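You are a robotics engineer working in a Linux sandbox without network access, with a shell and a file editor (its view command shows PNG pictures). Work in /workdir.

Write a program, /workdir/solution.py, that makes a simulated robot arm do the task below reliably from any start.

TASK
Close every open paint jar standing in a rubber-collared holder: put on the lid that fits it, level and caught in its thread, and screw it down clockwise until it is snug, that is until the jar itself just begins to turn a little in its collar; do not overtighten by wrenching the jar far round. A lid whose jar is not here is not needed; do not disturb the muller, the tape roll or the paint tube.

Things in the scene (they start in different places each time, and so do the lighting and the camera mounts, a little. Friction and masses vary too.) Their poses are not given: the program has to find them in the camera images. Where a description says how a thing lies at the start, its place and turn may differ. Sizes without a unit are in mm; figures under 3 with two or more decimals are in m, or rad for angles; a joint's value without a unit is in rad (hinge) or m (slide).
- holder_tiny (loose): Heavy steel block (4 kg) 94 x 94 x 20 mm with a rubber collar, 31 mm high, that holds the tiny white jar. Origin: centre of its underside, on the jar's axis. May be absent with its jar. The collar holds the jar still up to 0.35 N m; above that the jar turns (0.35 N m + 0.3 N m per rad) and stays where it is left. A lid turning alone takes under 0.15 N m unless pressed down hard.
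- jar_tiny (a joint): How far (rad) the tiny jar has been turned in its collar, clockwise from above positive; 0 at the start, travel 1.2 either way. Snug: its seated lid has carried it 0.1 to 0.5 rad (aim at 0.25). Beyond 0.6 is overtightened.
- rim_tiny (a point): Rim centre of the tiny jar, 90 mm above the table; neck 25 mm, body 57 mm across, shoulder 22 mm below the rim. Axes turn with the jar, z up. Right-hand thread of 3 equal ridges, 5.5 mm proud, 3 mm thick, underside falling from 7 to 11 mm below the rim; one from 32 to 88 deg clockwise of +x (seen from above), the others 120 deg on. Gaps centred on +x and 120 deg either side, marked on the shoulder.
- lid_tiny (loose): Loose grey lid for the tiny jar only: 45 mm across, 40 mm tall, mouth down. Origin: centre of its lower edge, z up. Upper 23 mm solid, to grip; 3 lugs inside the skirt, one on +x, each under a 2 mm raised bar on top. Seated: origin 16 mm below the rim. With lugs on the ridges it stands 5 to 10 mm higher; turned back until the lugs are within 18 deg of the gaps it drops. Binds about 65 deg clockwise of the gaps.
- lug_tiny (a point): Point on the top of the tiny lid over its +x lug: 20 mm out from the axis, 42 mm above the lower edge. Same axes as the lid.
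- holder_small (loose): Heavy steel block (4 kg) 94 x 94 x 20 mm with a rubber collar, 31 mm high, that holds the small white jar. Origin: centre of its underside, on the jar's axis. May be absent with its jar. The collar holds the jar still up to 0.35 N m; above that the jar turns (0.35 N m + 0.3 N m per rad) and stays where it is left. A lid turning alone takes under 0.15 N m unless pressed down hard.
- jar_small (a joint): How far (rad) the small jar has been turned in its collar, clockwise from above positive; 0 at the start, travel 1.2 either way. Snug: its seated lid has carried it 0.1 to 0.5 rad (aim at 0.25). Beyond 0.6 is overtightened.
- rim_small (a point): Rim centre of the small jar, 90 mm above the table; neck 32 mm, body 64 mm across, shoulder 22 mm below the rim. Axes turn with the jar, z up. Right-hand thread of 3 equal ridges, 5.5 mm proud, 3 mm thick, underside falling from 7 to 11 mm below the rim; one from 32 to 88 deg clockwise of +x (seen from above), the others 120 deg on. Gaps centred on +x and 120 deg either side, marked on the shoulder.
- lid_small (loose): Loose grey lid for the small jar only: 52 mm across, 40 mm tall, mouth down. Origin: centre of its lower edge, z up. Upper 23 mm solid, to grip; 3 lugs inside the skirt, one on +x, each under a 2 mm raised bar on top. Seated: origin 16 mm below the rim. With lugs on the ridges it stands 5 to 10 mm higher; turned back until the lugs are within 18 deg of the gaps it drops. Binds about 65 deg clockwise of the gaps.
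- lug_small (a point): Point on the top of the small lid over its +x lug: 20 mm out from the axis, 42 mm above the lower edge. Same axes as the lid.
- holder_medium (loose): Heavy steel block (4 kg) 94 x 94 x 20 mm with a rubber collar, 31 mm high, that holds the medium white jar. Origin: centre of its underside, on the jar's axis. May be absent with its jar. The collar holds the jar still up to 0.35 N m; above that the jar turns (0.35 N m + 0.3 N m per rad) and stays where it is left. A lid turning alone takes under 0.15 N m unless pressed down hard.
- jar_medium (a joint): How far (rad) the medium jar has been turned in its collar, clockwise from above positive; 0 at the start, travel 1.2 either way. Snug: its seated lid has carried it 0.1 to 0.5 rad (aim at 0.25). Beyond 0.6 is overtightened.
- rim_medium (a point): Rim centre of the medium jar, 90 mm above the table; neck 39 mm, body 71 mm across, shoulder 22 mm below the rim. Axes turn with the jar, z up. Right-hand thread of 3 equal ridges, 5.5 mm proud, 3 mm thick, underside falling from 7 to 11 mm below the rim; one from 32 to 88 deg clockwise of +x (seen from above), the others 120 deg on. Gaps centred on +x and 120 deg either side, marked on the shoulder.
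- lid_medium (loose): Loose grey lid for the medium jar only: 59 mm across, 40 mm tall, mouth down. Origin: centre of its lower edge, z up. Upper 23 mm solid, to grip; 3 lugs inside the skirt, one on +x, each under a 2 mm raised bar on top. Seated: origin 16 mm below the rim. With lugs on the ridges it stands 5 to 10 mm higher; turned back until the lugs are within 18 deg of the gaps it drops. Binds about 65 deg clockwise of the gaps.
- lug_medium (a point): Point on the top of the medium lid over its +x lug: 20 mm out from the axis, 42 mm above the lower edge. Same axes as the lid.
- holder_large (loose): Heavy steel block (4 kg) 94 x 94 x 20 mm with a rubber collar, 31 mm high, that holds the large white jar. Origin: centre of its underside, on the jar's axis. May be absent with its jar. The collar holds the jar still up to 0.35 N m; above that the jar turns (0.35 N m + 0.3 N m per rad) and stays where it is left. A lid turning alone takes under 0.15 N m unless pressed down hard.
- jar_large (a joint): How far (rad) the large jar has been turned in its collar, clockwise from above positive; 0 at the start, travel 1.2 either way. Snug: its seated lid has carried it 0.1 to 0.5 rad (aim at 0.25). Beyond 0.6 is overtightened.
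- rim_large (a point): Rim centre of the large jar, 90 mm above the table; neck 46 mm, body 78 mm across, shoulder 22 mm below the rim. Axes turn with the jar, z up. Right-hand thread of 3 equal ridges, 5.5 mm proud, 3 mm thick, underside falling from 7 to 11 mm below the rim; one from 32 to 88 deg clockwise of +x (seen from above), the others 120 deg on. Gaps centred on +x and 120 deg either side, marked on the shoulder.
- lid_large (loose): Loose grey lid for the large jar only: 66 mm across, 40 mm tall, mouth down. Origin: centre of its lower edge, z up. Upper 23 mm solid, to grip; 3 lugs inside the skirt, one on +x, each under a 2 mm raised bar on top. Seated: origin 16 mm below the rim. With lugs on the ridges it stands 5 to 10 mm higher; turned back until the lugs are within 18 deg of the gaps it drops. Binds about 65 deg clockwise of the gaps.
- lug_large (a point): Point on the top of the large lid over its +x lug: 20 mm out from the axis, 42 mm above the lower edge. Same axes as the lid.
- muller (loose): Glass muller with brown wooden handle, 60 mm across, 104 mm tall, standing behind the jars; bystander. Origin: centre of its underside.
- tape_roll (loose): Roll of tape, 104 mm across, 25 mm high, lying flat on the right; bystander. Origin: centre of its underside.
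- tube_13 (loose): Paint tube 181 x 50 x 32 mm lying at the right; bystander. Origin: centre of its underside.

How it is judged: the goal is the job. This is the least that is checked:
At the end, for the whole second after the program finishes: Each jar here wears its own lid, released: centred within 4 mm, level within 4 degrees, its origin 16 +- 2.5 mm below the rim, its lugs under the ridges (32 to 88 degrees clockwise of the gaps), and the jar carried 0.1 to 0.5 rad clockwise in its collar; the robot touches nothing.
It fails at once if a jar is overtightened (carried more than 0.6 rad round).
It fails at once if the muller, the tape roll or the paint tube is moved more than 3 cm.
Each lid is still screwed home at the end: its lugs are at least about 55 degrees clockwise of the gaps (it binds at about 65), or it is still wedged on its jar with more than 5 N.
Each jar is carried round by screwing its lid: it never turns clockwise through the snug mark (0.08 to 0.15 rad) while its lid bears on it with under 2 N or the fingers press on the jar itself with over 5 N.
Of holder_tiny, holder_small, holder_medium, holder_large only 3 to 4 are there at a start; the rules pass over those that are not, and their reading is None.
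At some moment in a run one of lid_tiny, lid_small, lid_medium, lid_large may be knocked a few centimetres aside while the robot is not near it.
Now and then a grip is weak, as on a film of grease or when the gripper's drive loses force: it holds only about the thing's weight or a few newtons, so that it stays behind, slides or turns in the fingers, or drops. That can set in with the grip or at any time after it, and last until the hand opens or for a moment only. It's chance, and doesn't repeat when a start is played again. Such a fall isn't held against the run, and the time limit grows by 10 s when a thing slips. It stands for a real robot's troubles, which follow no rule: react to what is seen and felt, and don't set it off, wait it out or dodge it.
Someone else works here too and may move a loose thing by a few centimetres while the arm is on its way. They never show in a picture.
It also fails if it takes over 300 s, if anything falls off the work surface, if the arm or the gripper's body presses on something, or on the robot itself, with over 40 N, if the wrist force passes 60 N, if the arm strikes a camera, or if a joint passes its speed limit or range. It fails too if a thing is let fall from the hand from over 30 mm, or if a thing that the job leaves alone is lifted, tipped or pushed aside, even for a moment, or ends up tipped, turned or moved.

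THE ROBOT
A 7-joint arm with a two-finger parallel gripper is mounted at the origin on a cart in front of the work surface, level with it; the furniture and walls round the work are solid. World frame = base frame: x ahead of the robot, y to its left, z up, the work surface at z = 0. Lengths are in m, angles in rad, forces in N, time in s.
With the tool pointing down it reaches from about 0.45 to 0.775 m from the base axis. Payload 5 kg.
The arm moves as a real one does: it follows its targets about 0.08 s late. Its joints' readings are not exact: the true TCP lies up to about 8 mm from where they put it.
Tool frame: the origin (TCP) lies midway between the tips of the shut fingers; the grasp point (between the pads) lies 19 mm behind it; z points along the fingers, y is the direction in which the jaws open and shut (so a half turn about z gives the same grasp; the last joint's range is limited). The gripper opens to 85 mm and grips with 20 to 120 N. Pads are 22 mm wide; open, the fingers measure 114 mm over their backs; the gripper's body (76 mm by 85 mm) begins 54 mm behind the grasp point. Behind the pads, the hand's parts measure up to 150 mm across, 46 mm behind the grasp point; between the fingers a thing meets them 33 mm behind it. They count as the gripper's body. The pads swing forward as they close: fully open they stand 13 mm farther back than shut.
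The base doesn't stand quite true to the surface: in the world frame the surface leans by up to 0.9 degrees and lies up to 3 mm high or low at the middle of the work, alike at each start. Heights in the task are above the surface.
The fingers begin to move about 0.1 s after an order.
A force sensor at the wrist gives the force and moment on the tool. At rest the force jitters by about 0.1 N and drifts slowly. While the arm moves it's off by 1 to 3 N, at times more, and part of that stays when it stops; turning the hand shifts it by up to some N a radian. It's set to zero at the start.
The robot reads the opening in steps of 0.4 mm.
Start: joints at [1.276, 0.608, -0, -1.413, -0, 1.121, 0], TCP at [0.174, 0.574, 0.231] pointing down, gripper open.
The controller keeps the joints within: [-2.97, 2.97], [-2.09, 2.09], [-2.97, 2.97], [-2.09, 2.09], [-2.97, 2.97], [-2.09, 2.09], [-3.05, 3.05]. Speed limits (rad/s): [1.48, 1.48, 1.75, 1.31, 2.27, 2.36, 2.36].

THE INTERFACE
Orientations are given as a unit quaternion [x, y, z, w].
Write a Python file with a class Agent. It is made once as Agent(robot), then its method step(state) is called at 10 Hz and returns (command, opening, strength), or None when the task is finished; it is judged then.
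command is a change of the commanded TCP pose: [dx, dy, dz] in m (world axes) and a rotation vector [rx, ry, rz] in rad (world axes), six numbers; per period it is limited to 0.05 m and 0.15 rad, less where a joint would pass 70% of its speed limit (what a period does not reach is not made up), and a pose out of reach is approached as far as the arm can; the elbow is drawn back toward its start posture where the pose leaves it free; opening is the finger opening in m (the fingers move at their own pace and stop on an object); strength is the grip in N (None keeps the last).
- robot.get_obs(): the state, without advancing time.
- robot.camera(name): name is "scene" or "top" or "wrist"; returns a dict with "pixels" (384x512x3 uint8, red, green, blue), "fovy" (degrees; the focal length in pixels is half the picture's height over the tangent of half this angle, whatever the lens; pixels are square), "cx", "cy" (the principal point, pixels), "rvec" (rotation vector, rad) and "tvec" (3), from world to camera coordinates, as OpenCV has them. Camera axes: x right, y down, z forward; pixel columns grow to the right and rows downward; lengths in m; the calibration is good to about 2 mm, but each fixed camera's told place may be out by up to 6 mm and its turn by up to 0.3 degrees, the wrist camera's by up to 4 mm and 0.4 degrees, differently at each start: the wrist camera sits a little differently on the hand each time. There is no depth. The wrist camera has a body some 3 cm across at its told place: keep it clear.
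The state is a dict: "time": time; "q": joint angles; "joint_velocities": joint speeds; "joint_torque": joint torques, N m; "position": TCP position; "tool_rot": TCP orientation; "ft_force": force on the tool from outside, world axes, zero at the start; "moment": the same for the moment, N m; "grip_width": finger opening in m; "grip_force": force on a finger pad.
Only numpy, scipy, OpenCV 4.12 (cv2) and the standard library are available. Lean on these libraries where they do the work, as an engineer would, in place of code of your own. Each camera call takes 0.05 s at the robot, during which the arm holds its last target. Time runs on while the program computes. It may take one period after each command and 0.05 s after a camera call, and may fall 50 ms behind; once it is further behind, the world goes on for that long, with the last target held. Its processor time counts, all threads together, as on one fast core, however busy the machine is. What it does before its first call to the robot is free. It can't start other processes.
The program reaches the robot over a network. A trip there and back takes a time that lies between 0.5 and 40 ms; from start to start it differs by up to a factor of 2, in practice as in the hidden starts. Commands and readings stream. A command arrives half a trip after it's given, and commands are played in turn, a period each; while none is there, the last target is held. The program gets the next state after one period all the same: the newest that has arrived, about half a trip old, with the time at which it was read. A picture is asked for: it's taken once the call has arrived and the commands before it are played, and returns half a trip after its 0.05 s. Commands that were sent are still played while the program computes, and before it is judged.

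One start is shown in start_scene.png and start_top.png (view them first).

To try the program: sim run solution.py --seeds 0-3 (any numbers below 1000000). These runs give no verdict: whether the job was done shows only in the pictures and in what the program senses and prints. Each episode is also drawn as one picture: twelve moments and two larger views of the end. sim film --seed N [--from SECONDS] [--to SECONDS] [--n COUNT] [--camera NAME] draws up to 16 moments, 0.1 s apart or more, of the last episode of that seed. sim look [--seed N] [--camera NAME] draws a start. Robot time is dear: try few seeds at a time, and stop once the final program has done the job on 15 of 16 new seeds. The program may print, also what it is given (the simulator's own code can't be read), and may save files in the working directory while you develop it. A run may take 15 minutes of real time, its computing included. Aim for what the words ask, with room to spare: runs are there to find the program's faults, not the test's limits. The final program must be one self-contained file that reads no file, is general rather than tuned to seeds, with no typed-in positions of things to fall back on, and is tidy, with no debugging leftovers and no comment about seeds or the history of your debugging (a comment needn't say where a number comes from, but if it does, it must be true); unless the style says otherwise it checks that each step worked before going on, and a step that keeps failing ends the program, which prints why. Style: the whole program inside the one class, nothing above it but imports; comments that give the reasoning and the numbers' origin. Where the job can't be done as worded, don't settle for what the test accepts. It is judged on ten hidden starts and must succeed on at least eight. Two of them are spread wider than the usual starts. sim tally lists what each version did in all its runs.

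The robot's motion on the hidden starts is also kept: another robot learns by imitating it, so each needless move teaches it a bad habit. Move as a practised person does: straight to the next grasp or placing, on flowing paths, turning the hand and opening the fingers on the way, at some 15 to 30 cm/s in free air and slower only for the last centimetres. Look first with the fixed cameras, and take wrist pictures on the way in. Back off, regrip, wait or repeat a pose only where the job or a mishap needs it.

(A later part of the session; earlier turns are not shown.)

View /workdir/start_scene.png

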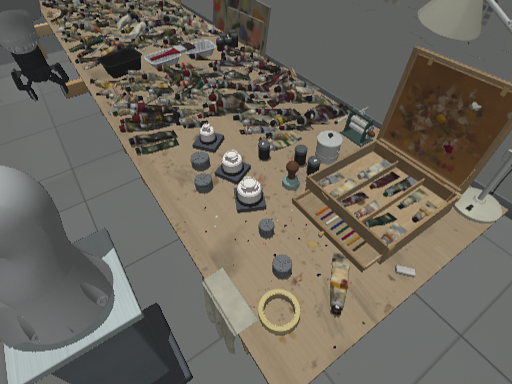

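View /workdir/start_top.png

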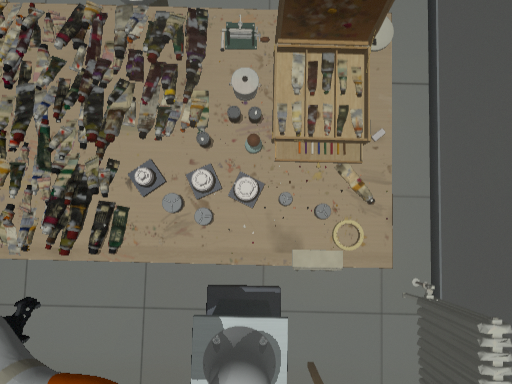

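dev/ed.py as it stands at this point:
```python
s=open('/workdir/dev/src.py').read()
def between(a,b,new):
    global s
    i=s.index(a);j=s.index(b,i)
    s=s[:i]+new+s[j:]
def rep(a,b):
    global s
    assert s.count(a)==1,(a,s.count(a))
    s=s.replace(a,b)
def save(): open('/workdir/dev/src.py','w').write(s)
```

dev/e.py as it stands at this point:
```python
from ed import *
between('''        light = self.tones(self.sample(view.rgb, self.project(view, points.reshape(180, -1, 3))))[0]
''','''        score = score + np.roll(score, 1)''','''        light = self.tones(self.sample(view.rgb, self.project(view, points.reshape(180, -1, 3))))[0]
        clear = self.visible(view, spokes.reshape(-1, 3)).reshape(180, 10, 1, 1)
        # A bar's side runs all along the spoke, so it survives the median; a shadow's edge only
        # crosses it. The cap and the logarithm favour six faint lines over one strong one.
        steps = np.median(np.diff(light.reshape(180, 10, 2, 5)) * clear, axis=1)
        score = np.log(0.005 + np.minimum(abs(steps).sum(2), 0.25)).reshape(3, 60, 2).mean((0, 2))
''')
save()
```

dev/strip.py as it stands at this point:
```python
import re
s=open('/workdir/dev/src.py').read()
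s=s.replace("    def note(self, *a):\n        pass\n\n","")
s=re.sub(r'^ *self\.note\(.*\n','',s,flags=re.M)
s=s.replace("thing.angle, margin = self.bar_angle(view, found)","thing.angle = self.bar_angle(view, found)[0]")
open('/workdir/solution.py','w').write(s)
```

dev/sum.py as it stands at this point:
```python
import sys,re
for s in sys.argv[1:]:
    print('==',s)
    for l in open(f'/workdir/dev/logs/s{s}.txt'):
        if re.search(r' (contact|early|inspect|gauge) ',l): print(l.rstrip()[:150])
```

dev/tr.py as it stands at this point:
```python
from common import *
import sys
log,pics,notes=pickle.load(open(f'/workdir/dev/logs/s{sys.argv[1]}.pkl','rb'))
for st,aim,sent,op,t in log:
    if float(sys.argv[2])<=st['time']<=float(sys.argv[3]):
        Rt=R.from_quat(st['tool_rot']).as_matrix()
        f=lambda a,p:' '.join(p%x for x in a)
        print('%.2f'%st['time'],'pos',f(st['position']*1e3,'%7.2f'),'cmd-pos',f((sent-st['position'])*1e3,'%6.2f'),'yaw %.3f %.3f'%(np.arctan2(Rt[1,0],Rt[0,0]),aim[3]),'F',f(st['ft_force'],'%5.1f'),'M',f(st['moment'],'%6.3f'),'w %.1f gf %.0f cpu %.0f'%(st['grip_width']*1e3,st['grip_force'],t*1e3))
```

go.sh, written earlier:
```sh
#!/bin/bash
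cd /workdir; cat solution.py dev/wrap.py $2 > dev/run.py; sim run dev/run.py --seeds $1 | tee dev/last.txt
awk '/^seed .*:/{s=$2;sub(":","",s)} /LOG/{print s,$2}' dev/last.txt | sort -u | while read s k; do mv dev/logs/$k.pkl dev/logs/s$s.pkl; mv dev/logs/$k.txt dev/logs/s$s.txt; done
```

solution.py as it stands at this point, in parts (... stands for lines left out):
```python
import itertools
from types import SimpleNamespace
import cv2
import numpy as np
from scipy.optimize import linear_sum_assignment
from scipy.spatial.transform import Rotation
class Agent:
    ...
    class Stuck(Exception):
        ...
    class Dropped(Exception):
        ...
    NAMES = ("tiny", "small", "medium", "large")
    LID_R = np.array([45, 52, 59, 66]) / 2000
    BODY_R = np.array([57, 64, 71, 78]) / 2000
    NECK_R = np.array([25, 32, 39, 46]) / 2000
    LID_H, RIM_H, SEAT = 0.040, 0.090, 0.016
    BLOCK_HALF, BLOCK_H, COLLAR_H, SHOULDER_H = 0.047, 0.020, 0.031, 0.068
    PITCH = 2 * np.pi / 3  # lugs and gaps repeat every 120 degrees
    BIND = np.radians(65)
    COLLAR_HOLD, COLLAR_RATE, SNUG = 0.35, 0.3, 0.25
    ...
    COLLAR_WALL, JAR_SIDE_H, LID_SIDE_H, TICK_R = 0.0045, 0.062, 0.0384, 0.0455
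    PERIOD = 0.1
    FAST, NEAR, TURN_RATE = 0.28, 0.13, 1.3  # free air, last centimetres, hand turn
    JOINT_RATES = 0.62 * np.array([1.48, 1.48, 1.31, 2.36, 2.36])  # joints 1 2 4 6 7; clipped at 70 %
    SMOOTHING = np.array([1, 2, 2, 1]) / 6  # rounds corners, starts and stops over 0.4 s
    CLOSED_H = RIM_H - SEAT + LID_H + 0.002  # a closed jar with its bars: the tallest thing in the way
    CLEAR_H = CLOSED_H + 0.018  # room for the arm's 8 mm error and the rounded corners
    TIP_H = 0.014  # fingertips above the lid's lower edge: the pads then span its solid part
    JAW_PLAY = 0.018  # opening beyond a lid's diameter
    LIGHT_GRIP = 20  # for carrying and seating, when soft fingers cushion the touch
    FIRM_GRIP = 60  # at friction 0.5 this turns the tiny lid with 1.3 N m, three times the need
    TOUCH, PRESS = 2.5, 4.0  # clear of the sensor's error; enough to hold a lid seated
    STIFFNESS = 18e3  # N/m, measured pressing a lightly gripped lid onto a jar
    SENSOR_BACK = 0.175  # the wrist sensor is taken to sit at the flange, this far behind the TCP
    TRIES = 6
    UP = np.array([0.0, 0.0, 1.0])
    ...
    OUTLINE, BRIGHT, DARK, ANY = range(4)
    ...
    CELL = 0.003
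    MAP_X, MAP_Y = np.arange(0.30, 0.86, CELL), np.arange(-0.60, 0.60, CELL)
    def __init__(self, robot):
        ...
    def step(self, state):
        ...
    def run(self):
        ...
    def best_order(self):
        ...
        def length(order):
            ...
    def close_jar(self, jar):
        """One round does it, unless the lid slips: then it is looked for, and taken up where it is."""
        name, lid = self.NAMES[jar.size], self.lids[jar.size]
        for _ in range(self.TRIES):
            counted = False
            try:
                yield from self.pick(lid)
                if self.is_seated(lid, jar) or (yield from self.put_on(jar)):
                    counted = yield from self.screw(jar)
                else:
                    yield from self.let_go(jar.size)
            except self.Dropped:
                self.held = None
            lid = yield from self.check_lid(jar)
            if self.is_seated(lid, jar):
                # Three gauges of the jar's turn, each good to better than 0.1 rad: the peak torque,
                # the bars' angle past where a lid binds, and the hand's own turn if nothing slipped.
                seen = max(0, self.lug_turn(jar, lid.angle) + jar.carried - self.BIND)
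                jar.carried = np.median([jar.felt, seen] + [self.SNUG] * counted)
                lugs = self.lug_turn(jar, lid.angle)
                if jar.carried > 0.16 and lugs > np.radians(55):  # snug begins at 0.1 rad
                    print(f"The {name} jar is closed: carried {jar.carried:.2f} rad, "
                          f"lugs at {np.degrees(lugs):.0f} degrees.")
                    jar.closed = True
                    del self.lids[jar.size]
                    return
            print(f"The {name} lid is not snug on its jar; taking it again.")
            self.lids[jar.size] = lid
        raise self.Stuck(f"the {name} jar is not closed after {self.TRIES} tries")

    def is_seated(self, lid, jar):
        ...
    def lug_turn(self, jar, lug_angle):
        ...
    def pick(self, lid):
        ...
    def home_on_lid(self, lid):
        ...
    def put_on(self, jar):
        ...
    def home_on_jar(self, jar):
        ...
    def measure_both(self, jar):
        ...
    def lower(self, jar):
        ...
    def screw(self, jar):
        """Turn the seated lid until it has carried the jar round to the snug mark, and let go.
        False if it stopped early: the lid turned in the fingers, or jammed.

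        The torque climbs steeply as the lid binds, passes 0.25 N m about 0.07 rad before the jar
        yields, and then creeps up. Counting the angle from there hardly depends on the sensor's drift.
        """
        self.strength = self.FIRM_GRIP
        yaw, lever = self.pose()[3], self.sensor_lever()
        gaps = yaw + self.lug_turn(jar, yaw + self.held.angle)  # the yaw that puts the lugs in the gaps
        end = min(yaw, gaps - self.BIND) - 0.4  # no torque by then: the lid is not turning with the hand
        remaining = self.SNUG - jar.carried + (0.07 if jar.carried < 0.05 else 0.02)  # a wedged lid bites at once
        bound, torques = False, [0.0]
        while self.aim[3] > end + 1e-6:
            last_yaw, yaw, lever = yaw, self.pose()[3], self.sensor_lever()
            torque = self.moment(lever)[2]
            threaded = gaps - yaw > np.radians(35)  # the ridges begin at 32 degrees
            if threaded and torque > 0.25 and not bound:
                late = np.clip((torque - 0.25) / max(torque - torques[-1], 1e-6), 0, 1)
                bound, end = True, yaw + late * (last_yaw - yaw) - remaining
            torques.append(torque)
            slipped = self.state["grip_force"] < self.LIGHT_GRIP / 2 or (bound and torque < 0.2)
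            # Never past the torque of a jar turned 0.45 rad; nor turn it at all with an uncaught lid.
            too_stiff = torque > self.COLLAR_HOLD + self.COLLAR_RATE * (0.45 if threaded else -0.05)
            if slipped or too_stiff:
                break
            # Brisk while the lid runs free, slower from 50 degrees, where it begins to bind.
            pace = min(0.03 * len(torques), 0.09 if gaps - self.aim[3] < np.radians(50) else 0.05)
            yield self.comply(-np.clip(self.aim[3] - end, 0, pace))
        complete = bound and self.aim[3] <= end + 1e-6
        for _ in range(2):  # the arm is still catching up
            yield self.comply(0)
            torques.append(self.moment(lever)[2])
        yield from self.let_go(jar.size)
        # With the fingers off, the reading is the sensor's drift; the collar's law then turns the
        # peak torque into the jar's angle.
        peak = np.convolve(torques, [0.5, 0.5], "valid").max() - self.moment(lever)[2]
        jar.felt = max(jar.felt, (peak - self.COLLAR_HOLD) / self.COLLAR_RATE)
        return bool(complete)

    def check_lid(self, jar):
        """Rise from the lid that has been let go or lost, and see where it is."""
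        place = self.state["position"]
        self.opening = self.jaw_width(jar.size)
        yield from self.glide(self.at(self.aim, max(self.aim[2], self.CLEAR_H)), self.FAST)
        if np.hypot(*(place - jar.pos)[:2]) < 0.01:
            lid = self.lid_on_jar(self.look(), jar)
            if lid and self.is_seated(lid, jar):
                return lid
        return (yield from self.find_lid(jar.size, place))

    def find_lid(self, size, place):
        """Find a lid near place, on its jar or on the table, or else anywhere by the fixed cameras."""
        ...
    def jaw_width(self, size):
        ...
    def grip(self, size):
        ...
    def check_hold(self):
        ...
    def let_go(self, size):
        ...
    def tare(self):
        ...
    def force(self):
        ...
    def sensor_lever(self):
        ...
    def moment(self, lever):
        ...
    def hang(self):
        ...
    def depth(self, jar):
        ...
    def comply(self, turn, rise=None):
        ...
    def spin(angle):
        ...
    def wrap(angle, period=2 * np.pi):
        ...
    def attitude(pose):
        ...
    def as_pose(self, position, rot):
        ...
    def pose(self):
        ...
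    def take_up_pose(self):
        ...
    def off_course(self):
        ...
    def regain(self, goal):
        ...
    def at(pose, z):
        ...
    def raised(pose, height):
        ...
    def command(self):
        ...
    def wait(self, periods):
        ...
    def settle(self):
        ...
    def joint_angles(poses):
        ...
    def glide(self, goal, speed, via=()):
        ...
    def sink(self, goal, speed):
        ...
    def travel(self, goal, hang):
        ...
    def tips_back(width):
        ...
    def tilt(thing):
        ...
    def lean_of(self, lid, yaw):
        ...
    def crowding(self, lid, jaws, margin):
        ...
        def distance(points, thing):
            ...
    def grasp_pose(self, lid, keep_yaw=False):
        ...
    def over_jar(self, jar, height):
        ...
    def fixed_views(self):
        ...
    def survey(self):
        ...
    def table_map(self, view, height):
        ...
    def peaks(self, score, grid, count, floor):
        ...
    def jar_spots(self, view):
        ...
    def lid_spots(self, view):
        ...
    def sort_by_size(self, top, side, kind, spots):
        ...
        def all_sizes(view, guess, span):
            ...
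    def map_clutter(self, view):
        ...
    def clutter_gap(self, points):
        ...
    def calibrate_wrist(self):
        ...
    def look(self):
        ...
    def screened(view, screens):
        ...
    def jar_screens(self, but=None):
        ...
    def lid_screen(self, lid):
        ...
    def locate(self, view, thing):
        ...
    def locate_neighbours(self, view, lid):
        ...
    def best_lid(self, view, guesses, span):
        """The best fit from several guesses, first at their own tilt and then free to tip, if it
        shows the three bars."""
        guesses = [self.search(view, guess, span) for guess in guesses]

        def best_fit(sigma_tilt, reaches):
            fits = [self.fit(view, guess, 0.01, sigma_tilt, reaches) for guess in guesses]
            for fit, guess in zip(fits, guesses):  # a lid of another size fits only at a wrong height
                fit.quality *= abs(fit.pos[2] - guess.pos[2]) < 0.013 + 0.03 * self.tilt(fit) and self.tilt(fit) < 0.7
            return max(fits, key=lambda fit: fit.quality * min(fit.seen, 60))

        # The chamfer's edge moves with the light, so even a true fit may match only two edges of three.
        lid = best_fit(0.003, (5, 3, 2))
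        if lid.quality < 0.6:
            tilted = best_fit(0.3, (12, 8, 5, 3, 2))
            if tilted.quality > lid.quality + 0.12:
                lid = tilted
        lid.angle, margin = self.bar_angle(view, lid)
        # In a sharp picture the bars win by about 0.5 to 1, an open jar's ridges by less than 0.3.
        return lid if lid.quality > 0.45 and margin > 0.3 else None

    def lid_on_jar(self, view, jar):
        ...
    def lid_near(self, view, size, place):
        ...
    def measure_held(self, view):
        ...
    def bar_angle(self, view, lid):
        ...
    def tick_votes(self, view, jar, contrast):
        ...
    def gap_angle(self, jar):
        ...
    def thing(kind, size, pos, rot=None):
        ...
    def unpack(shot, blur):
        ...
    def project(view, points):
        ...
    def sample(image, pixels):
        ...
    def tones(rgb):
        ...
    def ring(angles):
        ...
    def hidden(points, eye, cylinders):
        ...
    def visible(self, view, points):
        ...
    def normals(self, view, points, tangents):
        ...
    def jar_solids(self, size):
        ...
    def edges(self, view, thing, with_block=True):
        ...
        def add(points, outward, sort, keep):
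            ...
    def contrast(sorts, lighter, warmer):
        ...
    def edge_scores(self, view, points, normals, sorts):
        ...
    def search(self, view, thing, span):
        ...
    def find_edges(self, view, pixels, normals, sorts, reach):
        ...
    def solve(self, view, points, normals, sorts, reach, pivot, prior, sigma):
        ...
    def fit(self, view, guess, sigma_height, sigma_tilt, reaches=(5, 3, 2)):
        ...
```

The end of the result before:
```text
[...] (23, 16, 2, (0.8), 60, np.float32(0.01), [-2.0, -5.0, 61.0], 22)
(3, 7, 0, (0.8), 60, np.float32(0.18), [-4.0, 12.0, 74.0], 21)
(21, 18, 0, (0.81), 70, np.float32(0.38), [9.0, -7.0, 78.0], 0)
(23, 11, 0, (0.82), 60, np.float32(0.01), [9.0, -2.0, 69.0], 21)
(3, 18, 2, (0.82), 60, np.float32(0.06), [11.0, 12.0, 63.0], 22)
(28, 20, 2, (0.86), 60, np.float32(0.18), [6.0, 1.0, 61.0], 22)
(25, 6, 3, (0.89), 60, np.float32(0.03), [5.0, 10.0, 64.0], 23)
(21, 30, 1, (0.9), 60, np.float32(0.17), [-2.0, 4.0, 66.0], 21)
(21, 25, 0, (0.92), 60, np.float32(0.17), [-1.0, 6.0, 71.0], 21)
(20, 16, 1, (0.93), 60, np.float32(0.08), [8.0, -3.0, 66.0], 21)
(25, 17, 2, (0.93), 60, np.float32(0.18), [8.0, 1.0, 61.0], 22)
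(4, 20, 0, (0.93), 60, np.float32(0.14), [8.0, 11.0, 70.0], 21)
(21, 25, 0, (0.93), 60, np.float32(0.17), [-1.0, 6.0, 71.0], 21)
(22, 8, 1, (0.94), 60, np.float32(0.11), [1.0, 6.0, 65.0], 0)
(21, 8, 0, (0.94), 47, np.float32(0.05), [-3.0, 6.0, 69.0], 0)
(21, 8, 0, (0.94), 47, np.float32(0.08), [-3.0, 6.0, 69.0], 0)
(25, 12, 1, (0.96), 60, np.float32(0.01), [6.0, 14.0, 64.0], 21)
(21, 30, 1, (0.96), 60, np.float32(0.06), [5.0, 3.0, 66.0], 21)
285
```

```bash
cd /workdir/dev; cat > e.py <<'E'
from ed import *
rep('''        # In a sharp picture the bars win by about 0.5 to 1, an open jar's ridges by less than 0.3.
        return lid if lid.quality > 0.45 and margin > 0.3 else None''','''        # An open jar's circles can fit as well as a lid's, but its ridges win by under 0.4, and
        # in a sharp picture the bars win by 1 to 2.
        return lid if lid.quality > 0.45 and margin > 0.5 else None''')
rep('''            lid = yield from self.check_lid(jar)
''','''            lid = yield from self.check_lid(jar, counted)
''')
rep('''    def check_lid(self, jar):''','''    def check_lid(self, jar, counted):''')
rep('''            lid = self.lid_on_jar(self.look(), jar)
            if lid and self.is_seated(lid, jar):
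''','''            lid = self.lid_on_jar(self.look(), jar)
            if not lid and counted and jar.felt > 0.1:
                # The picture is unclear, but only a lid home in its thread can have carried the jar.
                lid = self.thing("raised lid", jar.size, jar.pos + self.UP * (self.RIM_H - self.SEAT))
                lid.angle = self.gap_angle(jar) + jar.carried - self.BIND - self.SNUG
            if lid and self.is_seated(lid, jar):
''')
save()
E
python3 e.py; python3 strip.py; ./go.sh 100-102; ./go.sh 105; for s in 100 101 102 105; do echo == $s; python3 sum.py $s; done
```

```text
seed 100: ran (33.6 s, 0.2 s of it while the program computed)
  peaks (forces smoothed over 0.04 s; joint_speed as a share of its limit): {'wrist_N': 16.67, 'joint_speed': 0.49}; upsets: ['lid_large knocked at 12.6 s']
  printed:
    LOG 9623463c
    The large jar is closed: carried 0.25 rad, lugs at 67 degrees.
    The small jar is closed: carried 0.25 rad, lugs at 68 degrees.
    The tiny jar is closed: carried 0.25 rad, lugs at 66 degrees.
    Closed 3 jars.
    LOG 9623463c
seed 101: ran (36.44 s, 0.13 s of it while the program computed)
  peaks (forces smoothed over 0.04 s; joint_speed as a share of its limit): {'wrist_N': 14.86, 'joint_speed': 0.61}
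  printed:
    LOG dc3145fa
    The small jar is closed: carried 0.24 rad, lugs at 65 degrees.
    The medium jar is closed: carried 0.24 rad, lugs at 65 degrees.
    The tiny lid is not snug on its jar; taking it again.
    The tiny jar is closed: carried 0.24 rad, lugs at 65 degrees.
    Closed 3 jars.
    LOG dc3145fa
seed 102: ran (33.72 s, 0.19 s of it while the program computed)
  peaks (forces smoothed over 0.04 s; joint_speed as a share of its limit): {'wrist_N': 15.67, 'joint_speed': 0.6}; upsets: ['lid_tiny was moved 26 mm at 1.8 s', 'lid_medium knocked at 11.6 s']
  printed:
    LOG c0ee7039
    The large jar is closed: carried 0.25 rad, lugs at 63 degrees.
    The small jar is closed: carried 0.25 rad, lugs at 66 degrees.
    The tiny jar is closed: carried 0.27 rad, lugs at 65 degrees.
    Closed 3 jars.
    LOG c0ee7039
seed 100 drawn, picture: /workdir/pics/film_59_100.png
seed 101 drawn, picture: /workdir/pics/film_59_101.png
seed 102 drawn, picture: /workdir/pics/film_59_102.png
3 run
seed 105: ran (33.45 s, 0.21 s of it while the program computed)
  peaks (forces smoothed over 0.04 s; joint_speed as a share of its limit): {'wrist_N': 13.38, 'joint_speed': 0.49}; upsets: ['lid_tiny was moved 29 mm at 12.8 s']
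  printed:
    LOG d7e327e3
    The large jar is closed: carried 0.23 rad, lugs at 64 degrees.
    The small jar is closed: carried 0.25 rad, lugs at 65 degrees.
    The tiny jar is closed: carried 0.18 rad, lugs at 65 degrees.
    Closed 3 jars.
    LOG d7e327e3
seed 105 drawn, picture: /workdir/pics/film_60_105.png
1 run
== 100
== 100
9.0 p6 contact 0.0150 [-2.0074  1.1195 10.1688] [-0.0844  0.0483 -0.0242]
11.4 p6 gauge 0.2183 True
11.6 p7 inspect [0.001  0.0001 0.0745] 0.7802 67.1624 0.2183 0.2877 True 0.2500
19.0 p11 contact 0.0155 [-2.3422  0.1791 10.241 ] [-0.0072  0.135  -0.0029]
21.5 p11 gauge 0.2463 True
21.7 p12 inspect [ 0.0011 -0.0002  0.0743] 0.7969 67.6762 0.2463 0.2967 True 0.2500
29.2 p16 contact 0.0151 [-1.0417 -0.7651  6.6296] [-0.0306  0.0996 -0.0049]
31.7 p16 gauge 0.2296 True
31.9 p17 inspect [0.0003 0.0007 0.0736] 0.6448 65.9752 0.2296 0.2670 True 0.2500
== 101
== 101
8.3 p6 contact 0.0155 [-2.653  -0.3856 11.3836] [0.0755 0.0242 0.0058]
10.7 p6 gauge 0.1854 True
10.9 p7 inspect [ 0.0005 -0.0006  0.0746] 0.7982 65.0000 0.1854 0.2395 True 0.2395
19.3 p11 contact 0.0161 [-1.9564 -1.2691  9.413 ] [0.1069 0.078  0.003 ]
21.7 p11 gauge 0.2312 True
21.9 p12 inspect [ 0.0014 -0.0007  0.0752] 0.7537 65.0000 0.2312 0.2385 True 0.2385
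29.2 p16 contact 0.0150 [-2.446  -0.2958  8.0108] [ 0.0023 -0.0057 -0.0188]
31.4 p16 gauge 0.1544 False
31.6 p17 inspect [-0.0005  0.0001  0.0744] 0.7544 64.4821 0.1544 0.1363 False 0.1454
34.6 p17 gauge 0.2063 True
34.8 p18 inspect [0.0005 0.0007 0.0746] 0.8237 65.0000 0.2063 0.2407 True 0.2407
== 102
== 102
9.0 p6 contact 0.0154 [-3.5725  1.3694 14.6657] [0.0823 0.0304 0.0005]
11.3 p6 gauge 0.2567 True
11.5 p7 inspect [ 0.0002 -0.0005  0.0748] 0.8632 63.3020 0.2567 0.2204 True 0.2500
19.8 p11 contact 0.0155 [-1.8057 -0.9136  8.5355] [-0.0161  0.1008 -0.0102]
22.3 p11 gauge 0.2492 True
22.5 p12 inspect [ 0.0006 -0.0003  0.0745] 0.7465 66.1531 0.2492 0.2701 True 0.2500
29.3 p16 contact 0.0156 [-1.9341 -0.1255  9.2623] [-0.0477  0.0575 -0.0026]
31.8 p16 gauge 0.2986 True
32.0 p17 inspect [-0.      0.0005  0.074 ] 0.6799 65.0000 0.2986 0.2667 True 0.2667
== 105
== 105
9.1 p6 contact 0.0156 [-1.8642 -0.6773  8.6778] [-0.0374  0.0902 -0.0133]
11.3 p6 gauge 0.2294 True
11.6 p7 inspect [ 0.0006 -0.0005  0.0748] 0.8417 63.8122 0.2294 0.2087 True 0.2294
19.2 p11 contact 0.0146 [-2.3664  0.5845 11.1549] [-0.0128  0.1028 -0.0131]
21.2 p11 gauge 0.2256 True
21.4 p12 inspect [-0.0002 -0.0001  0.0743] 0.8676 65.0000 0.2256 0.2480 True 0.2480
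29.2 p17 contact 0.0156 [-2.2179 -0.2704 10.9758] [-0.0079  0.0449 -0.0073]
31.5 p17 gauge 0.1885 False
31.7 p18 inspect [-0.0002 -0.      0.074 ] 0.8472 64.7634 0.1885 0.1803 False 0.1844
```

```bash
cd /workdir/dev; grep -A2 "tight" logs/s101.txt logs/s105.txt | cut -c1-400; python3 tr.py 101 29.2 31.6;  python3 tr.py 105 29.2 31.6
```

```text
logs/s101.txt:10.5 p6 tight 1.4013 -0.7643 0.0156 [0.108  2.1478 1.6518] [0.     0.0058 0.0643 0.0467 0.0417 0.0466 0.0526 0.0429 0.0433 0.0515 0.05   0.0481 0.0738 0.0853 0.1305 0.2158 0.312  0.4287 0.4413 0.4722 0.4808 0.4875 0.4943]
logs/s101.txt-10.7 p6 gauge 0.1854 True
logs/s101.txt-10.9 p7 best raised lid [ 0.5555 -0.0049  0.0741] [ 0.0017 -0.0008] 0.7982 81 112.0000 1.9387
--
logs/s101.txt:21.5 p11 tight 1.3878 -0.4516 0.0163 [0.4803 1.8244 0.9311] [0.     0.003  0.0823 0.0733 0.0667 0.0363 0.0354 0.0322 0.0204 0.0311 0.0196 0.0229 0.0294 0.0582 0.13   0.238  0.3746 0.4023 0.4214 0.4359 0.4528 0.4569 0.4646]
logs/s101.txt-21.7 p11 gauge 0.2312 True
logs/s101.txt-21.9 p12 best raised lid [0.5161 0.2353 0.0732] [ 0.0015 -0.0005] 0.7537 79 96.0000 2.0532
--
logs/s101.txt:31.2 p16 tight 1.3100 -2.1656 0.0153 [ 2.8295 -0.704  -1.1646] [ 0.     -0.0188  0.0282  0.038   0.035   0.0356  0.0484  0.0402  0.0546  0.0642  0.0719  0.0779  0.0774  0.0814  0.1556  0.2414  0.3481  0.461   0.4822  0.4875  0.4887  0.4938]
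logs/s101.txt-31.4 p16 gauge 0.1544 False
logs/s101.txt-31.6 p17 best raised lid [0.7033 0.0497 0.0725] [-0.0006 -0.0018] 0.7544 82 4.0000 1.8679
--
logs/s101.txt:34.4 p17 tight 1.2581 -0.9348 0.0154 [ 1.0732 -0.4997  2.9798] [0.     0.0444 0.2971 0.4097 0.4199 0.4199]
logs/s101.txt-34.6 p17 gauge 0.2063 True
logs/s101.txt-34.8 p18 best raised lid [0.7031 0.05   0.0728] [ 0.0006 -0.0011] 0.8237 82 118.0000 2.0960
--
logs/s105.txt:11.2 p6 tight 1.3191 -0.7618 0.0155 [ 0.7847 -0.3385  2.7663] [ 0.     -0.0133  0.121   0.1144  0.0956  0.0818  0.0764  0.066   0.0645  0.0627  0.0666  0.0491  0.0794  0.1571  0.2699  0.3776  0.394   0.406   0.4383  0.445   0.4674  0.4536]
logs/s105.txt-11.3 p6 gauge 0.2294 True
logs/s105.txt-11.6 p7 best raised lid [0.6333 0.1782 0.0729] [ 0.0022 -0.0008] 0.8417 78 106.0000 1.9127
--
logs/s105.txt:21.1 p11 tight 1.1929 -0.9832 0.0148 [-0.5285  2.4169  0.3372] [ 0.     -0.0131  0.0711  0.0666  0.0381  0.042   0.0376  0.0376  0.0456  0.0377  0.0322  0.0893  0.2428  0.4016  0.431   0.438   0.4549  0.4727  0.475 ]
logs/s105.txt-21.2 p11 gauge 0.2256 True
logs/s105.txt-21.4 p12 best raised lid [ 0.5393 -0.0914  0.0755] [ 0.0015 -0.0009] 0.8676 80 16.0000 1.9751
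--
logs/s105.txt:31.3 p17 tight 1.3600 -1.4328 0.0157 [ 0.2888  2.1581 -0.2297] [ 0.     -0.0073  0.0327  0.0445  0.0253  0.0297  0.0276  0.0374  0.0402  0.0354  0.0389  0.0376  0.0489  0.0554  0.1224  0.2061  0.3121  0.434   0.4597  0.4529  0.4892  0.4822  0.494 ]
logs/s105.txt-31.5 p17 gauge 0.1885 False
logs/s105.txt-31.7 p18 best raised lid [0.5266 0.0503 0.0744] [ 0.0012 -0.0016] 0.8472 82 70.0000 1.9797
29.28 pos  702.54   50.09   82.85 cmd-pos   0.04  -0.01  -0.19 yaw -0.790 -0.928 F   0.7  -1.9   6.1 M  0.137  0.387  0.109 w 43.8 gf 60 cpu 0
29.38 pos  702.71   50.09   82.88 cmd-pos  -0.07   0.01  -0.21 yaw -0.849 -1.018 F   3.1  -1.7   4.5 M  0.088 -0.047  0.120 w 43.8 gf 60 cpu 0
29.48 pos  702.78   50.10   82.88 cmd-pos  -0.09   0.02  -0.20 yaw -0.935 -1.108 F   3.6  -3.3   3.5 M  0.040 -0.094  0.117 w 43.8 gf 60 cpu 0
29.58 pos  702.81   50.11   82.86 cmd-pos  -0.07   0.01  -0.18 yaw -1.025 -1.198 F   3.2  -2.7   2.8 M  0.042 -0.096  0.117 w 43.8 gf 60 cpu 1
29.68 pos  702.84   50.12   82.84 cmd-pos  -0.05   0.01  -0.16 yaw -1.115 -1.288 F   3.4  -2.5   3.0 M  0.013 -0.096  0.130 w 43.8 gf 60 cpu 0
29.78 pos  702.88   50.12   82.82 cmd-pos  -0.03   0.01  -0.14 yaw -1.205 -1.378 F   3.2  -3.0   2.4 M  0.017 -0.087  0.122 w 43.8 gf 60 cpu 0
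29.88 pos  702.92   50.13   82.81 cmd-pos  -0.02  -0.00  -0.13 yaw -1.295 -1.468 F   3.2  -3.2   2.2 M  0.001 -0.096  0.136 w 43.8 gf 61 cpu 0
29.98 pos  702.96   50.12   82.79 cmd-pos  -0.01   0.00  -0.12 yaw -1.385 -1.558 F   2.4  -3.3   1.4 M -0.008 -0.088  0.145 w 43.8 gf 61 cpu 0
30.08 pos  703.01   50.10   82.77 cmd-pos  -0.00  -0.00  -0.11 yaw -1.475 -1.648 F   3.0  -3.6   2.0 M -0.007 -0.083  0.154 w 43.8 gf 61 cpu 1
30.18 pos  703.05   50.09   82.75 cmd-pos   0.00  -0.00  -0.10 yaw -1.565 -1.738 F   2.4  -3.4   2.0 M -0.014 -0.085  0.159 w 43.8 gf 61 cpu 0
30.28 pos  703.09   50.07   82.74 cmd-pos  -0.01   0.00  -0.09 yaw -1.655 -1.788 F   2.2  -4.3   1.3 M -0.011 -0.074  0.159 w 43.8 gf 61 cpu 0
30.38 pos  703.14   50.06   82.72 cmd-pos  -0.03  -0.01  -0.09 yaw -1.737 -1.838 F   2.3  -4.2   0.9 M -0.027 -0.129  0.163 w 43.8 gf 61 cpu 0
30.48 pos  703.17   50.09   82.68 cmd-pos  -0.04  -0.05  -0.07 yaw -1.791 -1.888 F   2.6  -3.6  -0.5 M  0.128 -0.247  0.237 w 43.8 gf 61 cpu 0
30.58 pos  703.22   50.12   82.62 cmd-pos  -0.07  -0.09  -0.05 yaw -1.842 -1.938 F   4.4  -2.9  -2.1 M  0.256 -0.428  0.324 w 43.8 gf 61 cpu 0
30.68 pos  703.28   50.14   82.56 cmd-pos  -0.10  -0.13  -0.03 yaw -1.892 -1.988 F   4.5  -2.8  -3.1 M  0.321 -0.621  0.431 w 43.8 gf 61 cpu 0
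30.78 pos  703.33   50.14   82.50 cmd-pos  -0.13  -0.15  -0.02 yaw -1.941 -2.038 F   5.1  -3.0  -4.4 M  0.352 -0.763  0.544 w 43.8 gf 61 cpu 0
30.88 pos  703.39   50.15   82.46 cmd-pos  -0.16  -0.18  -0.02 yaw -1.991 -2.088 F   5.7  -2.6  -4.2 M  0.450 -0.857  0.565 w 43.8 gf 61 cpu 0
30.98 pos  703.45   50.16   82.43 cmd-pos  -0.21  -0.19  -0.04 yaw -2.041 -2.088 F   6.0  -2.5  -3.9 M  0.475 -0.937  0.570 w 43.8 gf 61 cpu 0
31.08 pos  703.53   50.11   82.40 cmd-pos  -0.27  -0.15  -0.06 yaw -2.081 -2.088 F   6.2  -2.7  -3.5 M  0.363 -0.980  0.572 w 43.8 gf 61 cpu 0
31.18 pos  703.55   50.12   82.40 cmd-pos  -0.29  -0.16  -0.06 yaw -2.087 -2.088 F   5.8  -2.7  -2.4 M  0.413 -0.932  0.577 w 43.8 gf 61 cpu 1
31.28 pos  703.57   50.12   82.40 cmd-pos  -0.31  -0.16  -0.06 yaw -2.087 -2.088 F   5.6  -2.7  -1.6 M  0.417 -0.868  0.568 w 43.8 gf 61 cpu 0
31.38 pos  703.25   49.99   82.29 cmd-pos   0.01  -0.03   4.35 yaw -2.088 -2.088 F   1.0  -4.0   0.2 M  0.060  0.023  0.176 w 54.5 gf 0 cpu 0
31.48 pos  703.14   49.97   83.04 cmd-pos   0.11  -0.01  16.52 yaw -2.088 -2.088 F   0.9  -3.8  -0.9 M  0.075  0.010  0.172 w 62.9 gf 0 cpu 1
31.58 pos  703.03   49.96   88.33 cmd-pos   0.23  -0.01  28.70 yaw -2.088 -1.959 F   1.2  -4.7  -2.1 M  0.076  0.014  0.176 w 62.9 gf 0 cpu 56
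29.24 pos  526.72   49.91   84.45 cmd-pos  -0.05  -0.02   0.16 yaw -0.033 -0.093 F  -0.7  -2.1   9.9 M -0.012  0.486 -0.040 w 45.0 gf 21 cpu 0
29.34 pos  526.70   49.90   84.73 cmd-pos  -0.01  -0.04  -0.08 yaw -0.042 -0.183 F  -0.7  -2.0   9.2 M  0.070  0.547 -0.000 w 43.8 gf 60 cpu 0
29.44 pos  526.78   49.89   84.78 cmd-pos  -0.08  -0.05  -0.10 yaw -0.097 -0.273 F   1.0  -1.9   7.0 M  0.065  0.157  0.012 w 43.8 gf 60 cpu 0
29.54 pos  526.84   49.87   84.79 cmd-pos  -0.13  -0.07  -0.10 yaw -0.183 -0.363 F   1.7  -1.7   5.3 M  0.054  0.007 -0.007 w 43.8 gf 60 cpu 2
29.64 pos  526.84   49.84   84.79 cmd-pos  -0.13  -0.07  -0.09 yaw -0.272 -0.453 F   1.5  -2.0   4.1 M  0.044 -0.026 -0.003 w 43.8 gf 60 cpu 0
29.74 pos  526.83   49.80   84.79 cmd-pos  -0.11  -0.07  -0.09 yaw -0.362 -0.543 F   1.7  -2.8   2.8 M  0.049 -0.028 -0.005 w 43.8 gf 60 cpu 1
29.84 pos  526.81   49.76   84.77 cmd-pos  -0.09  -0.07  -0.08 yaw -0.452 -0.633 F   1.9  -2.6   2.4 M  0.035 -0.038  0.005 w 43.8 gf 61 cpu 0
29.94 pos  526.80   49.73   84.76 cmd-pos  -0.08  -0.06  -0.07 yaw -0.542 -0.723 F   1.6  -2.6   1.7 M  0.020 -0.037  0.008 w 43.8 gf 61 cpu 0
30.04 pos  526.79   49.69   84.74 cmd-pos  -0.08  -0.06  -0.07 yaw -0.632 -0.813 F   1.3  -3.2   1.0 M  0.041 -0.040  0.003 w 43.8 gf 61 cpu 0
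30.14 pos  526.78   49.65   84.72 cmd-pos  -0.07  -0.05  -0.06 yaw -0.722 -0.903 F   1.5  -3.8   1.1 M  0.032 -0.050  0.007 w 43.8 gf 61 cpu 0
30.24 pos  526.76   49.62   84.70 cmd-pos  -0.07  -0.05  -0.06 yaw -0.812 -0.993 F   1.3  -4.0   1.1 M  0.046 -0.027  0.006 w 43.8 gf 61 cpu 0
30.34 pos  526.75   49.58   84.68 cmd-pos  -0.06  -0.04  -0.05 yaw -0.902 -1.043 F   1.1  -3.6   0.6 M  0.030 -0.045  0.017 w 43.8 gf 61 cpu 0
30.44 pos  526.74   49.57   84.67 cmd-pos  -0.07  -0.04  -0.06 yaw -0.986 -1.093 F   1.5  -3.4  -0.1 M  0.154 -0.112  0.023 w 43.8 gf 61 cpu 1
30.54 pos  526.72   49.62   84.63 cmd-pos  -0.05  -0.11  -0.04 yaw -1.042 -1.143 F   1.0  -3.0  -1.0 M  0.334 -0.090  0.090 w 43.8 gf 61 cpu 0
30.64 pos  526.66   49.66   84.57 cmd-pos  -0.00  -0.16  -0.02 yaw -1.092 -1.193 F   1.5  -1.8  -2.4 M  0.545 -0.073  0.173 w 43.8 gf 61 cpu 1
30.74 pos  526.63   49.70   84.51 cmd-pos   0.02  -0.22  -0.01 yaw -1.142 -1.243 F   1.4  -1.3  -3.8 M  0.705 -0.131  0.279 w 43.8 gf 61 cpu 0
30.84 pos  526.61   49.74   84.45 cmd-pos   0.03  -0.27  -0.01 yaw -1.192 -1.293 F   1.8  -0.5  -5.1 M  0.839 -0.222  0.401 w 43.8 gf 62 cpu 0
30.94 pos  526.62   49.76   84.40 cmd-pos   0.01  -0.31  -0.02 yaw -1.242 -1.343 F   1.8   0.1  -4.9 M  0.932 -0.223  0.426 w 43.8 gf 62 cpu 0
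31.04 pos  526.62   49.78   84.37 cmd-pos  -0.01  -0.34  -0.03 yaw -1.292 -1.393 F   1.7   0.1  -3.5 M  0.984 -0.241  0.420 w 43.8 gf 62 cpu 0
31.14 pos  526.64   49.80   84.33 cmd-pos  -0.03  -0.36  -0.04 yaw -1.342 -1.393 F   1.6   0.5  -3.0 M  1.073 -0.265  0.456 w 43.8 gf 62 cpu 0
31.24 pos  526.67   49.76   84.30 cmd-pos  -0.06  -0.32  -0.04 yaw -1.384 -1.393 F   1.8   0.2  -2.1 M  1.007 -0.289  0.449 w 43.8 gf 62 cpu 0
31.34 pos  526.70   49.79   84.29 cmd-pos  -0.09  -0.35  -0.03 yaw -1.392 -1.393 F   1.8   0.3  -1.3 M  1.060 -0.288  0.461 w 43.8 gf 62 cpu 0
31.44 pos  526.70   49.80   84.29 cmd-pos  -0.10  -0.36  -0.03 yaw -1.392 -1.393 F   1.6   0.5  -0.2 M  1.084 -0.240  0.448 w 43.8 gf 62 cpu 0
31.54 pos  526.60   49.54   84.23 cmd-pos   0.01  -0.10   4.18 yaw -1.393 -1.393 F   0.3  -4.3   0.3 M  0.091 -0.001  0.050 w 53.3 gf 0 cpu 0
```

```bash
cd /workdir/dev; cat > e.py <<'E'
from ed import *
rep('''            # Never past the torque of a jar turned 0.45 rad; nor turn it at all with an uncaught lid.
            too_stiff = torque > self.COLLAR_HOLD + self.COLLAR_RATE * (0.45 if threaded else -0.05)
''','''            # Never past the torque of a jar turned 0.45 rad, plus the 0.1 N m that the sensor has been
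            # seen to drift over the turn; and never turn the jar at all with an uncaught lid.
            too_stiff = torque > self.COLLAR_HOLD + (self.COLLAR_RATE * 0.45 + 0.1 if threaded else -0.015)
''')
save()
E
python3 e.py; python3 strip.py; cd ..; grep -n "note\|seed" solution.py; awk 'length>120' solution.py; sim run solution.py --seeds 110-117
```

```text
seed 110: ran (33.08 s, 0.46 s of it while the program computed)
  peaks (forces smoothed over 0.04 s; joint_speed as a share of its limit): {'wrist_N': 14.29, 'joint_speed': 0.62}
  printed:
    The small jar is closed: carried 0.25 rad, lugs at 67 degrees.
    The large jar is closed: carried 0.25 rad, lugs at 67 degrees.
    The tiny jar is closed: carried 0.27 rad, lugs at 68 degrees.
    Closed 3 jars.
seed 111: ran (43.99 s, 0.2 s of it while the program computed)
  peaks (forces smoothed over 0.04 s; joint_speed as a share of its limit): {'wrist_N': 17.35, 'joint_speed': 0.62}; upsets: ['lid_tiny knocked at 22.6 s']
  printed:
    The medium jar is closed: carried 0.25 rad, lugs at 67 degrees.
    The tiny jar is closed: carried 0.24 rad, lugs at 65 degrees.
    The small jar is closed: carried 0.25 rad, lugs at 67 degrees.
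    The large jar is closed: carried 0.25 rad, lugs at 65 degrees.
    Closed 4 jars.
seed 112: ran (43.29 s, 0.28 s of it while the program computed)
  peaks (forces smoothed over 0.04 s; joint_speed as a share of its limit): {'wrist_N': 13.7, 'joint_speed': 0.57}
  printed:
    The large jar is closed: carried 0.23 rad, lugs at 65 degrees.
    The tiny jar is closed: carried 0.23 rad, lugs at 65 degrees.
    The small jar is closed: carried 0.25 rad, lugs at 65 degrees.
    The medium jar is closed: carried 0.25 rad, lugs at 66 degrees.
    Closed 4 jars.
seed 113: ran (49.88 s, 0.28 s of it while the program computed)
  peaks (forces smoothed over 0.04 s; joint_speed as a share of its limit): {'wrist_N': 15.96, 'joint_speed': 0.58}
  printed:
    The large jar is closed: carried 0.25 rad, lugs at 60 degrees.
    The tiny jar is closed: carried 0.23 rad, lugs at 65 degrees.
    The medium lid is not snug on its jar; taking it again.
    The medium jar is closed: carried 0.30 rad, lugs at 65 degrees.
    The small lid is not snug on its jar; taking it again.
    The small jar is closed: carried 0.25 rad, lugs at 66 degrees.
    Closed 4 jars.
seed 114: ran (45.53 s, 0.2 s of it while the program computed)
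  peaks (forces smoothed over 0.04 s; joint_speed as a share of its limit): {'wrist_N': 13.66, 'joint_speed': 0.55}; upsets: ['lid_tiny knocked at 12.1 s']
  printed:
    The medium jar is closed: carried 0.25 rad, lugs at 65 degrees.
    The tiny jar is closed: carried 0.25 rad, lugs at 67 degrees.
    The large jar is closed: carried 0.23 rad, lugs at 65 degrees.
    The small jar is closed: carried 0.25 rad, lugs at 66 degrees.
    Closed 4 jars.
seed 115: ran (44.49 s, 0.24 s of it while the program computed)
  peaks (forces smoothed over 0.04 s; joint_speed as a share of its limit): {'wrist_N': 15.14, 'joint_speed': 0.62}
  printed:
    The large jar is closed: carried 0.22 rad, lugs at 65 degrees.
    The medium jar is closed: carried 0.25 rad, lugs at 66 degrees.
    The tiny jar is closed: carried 0.25 rad, lugs at 65 degrees.
    The small jar is closed: carried 0.25 rad, lugs at 66 degrees.
    Closed 4 jars.
seed 116: ran (34.87 s, 0.19 s of it while the program computed)
  peaks (forces smoothed over 0.04 s; joint_speed as a share of its limit): {'wrist_N': 13.05, 'joint_speed': 0.62}
  printed:
    The tiny lid is not snug on its jar; taking it again.
    The tiny jar is closed: carried 0.27 rad, lugs at 66 degrees.
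    The large jar is closed: carried 0.26 rad, lugs at 65 degrees.
    The small jar is closed: carried 0.25 rad, lugs at 65 degrees.
    Closed 3 jars.
seed 117: ran (44.3 s, 0.31 s of it while the program computed)
  peaks (forces smoothed over 0.04 s; joint_speed as a share of its limit): {'wrist_N': 14.88, 'joint_speed': 0.59}; upsets: ['lid_tiny was moved 29 mm at 1.3 s']
  printed:
    The tiny jar is closed: carried 0.25 rad, lugs at 67 degrees.
    The medium jar is closed: carried 0.24 rad, lugs at 65 degrees.
    The small jar is closed: carried 0.25 rad, lugs at 66 degrees.
    The large jar is closed: carried 0.25 rad, lugs at 65 degrees.
    Closed 4 jars.
seed 110 drawn, picture: /workdir/pics/film_68_110.png
seed 111 drawn, picture: /workdir/pics/film_68_111.png
seed 112 drawn, picture: /workdir/pics/film_68_112.png
seed 113 drawn, picture: /workdir/pics/film_68_113.png
seed 114 drawn, picture: /workdir/pics/film_68_114.png
seed 115 drawn, picture: /workdir/pics/film_68_115.png
seed 116 drawn, picture: /workdir/pics/film_68_116.png
seed 117 drawn, picture: /workdir/pics/film_68_117.png
8 run
```

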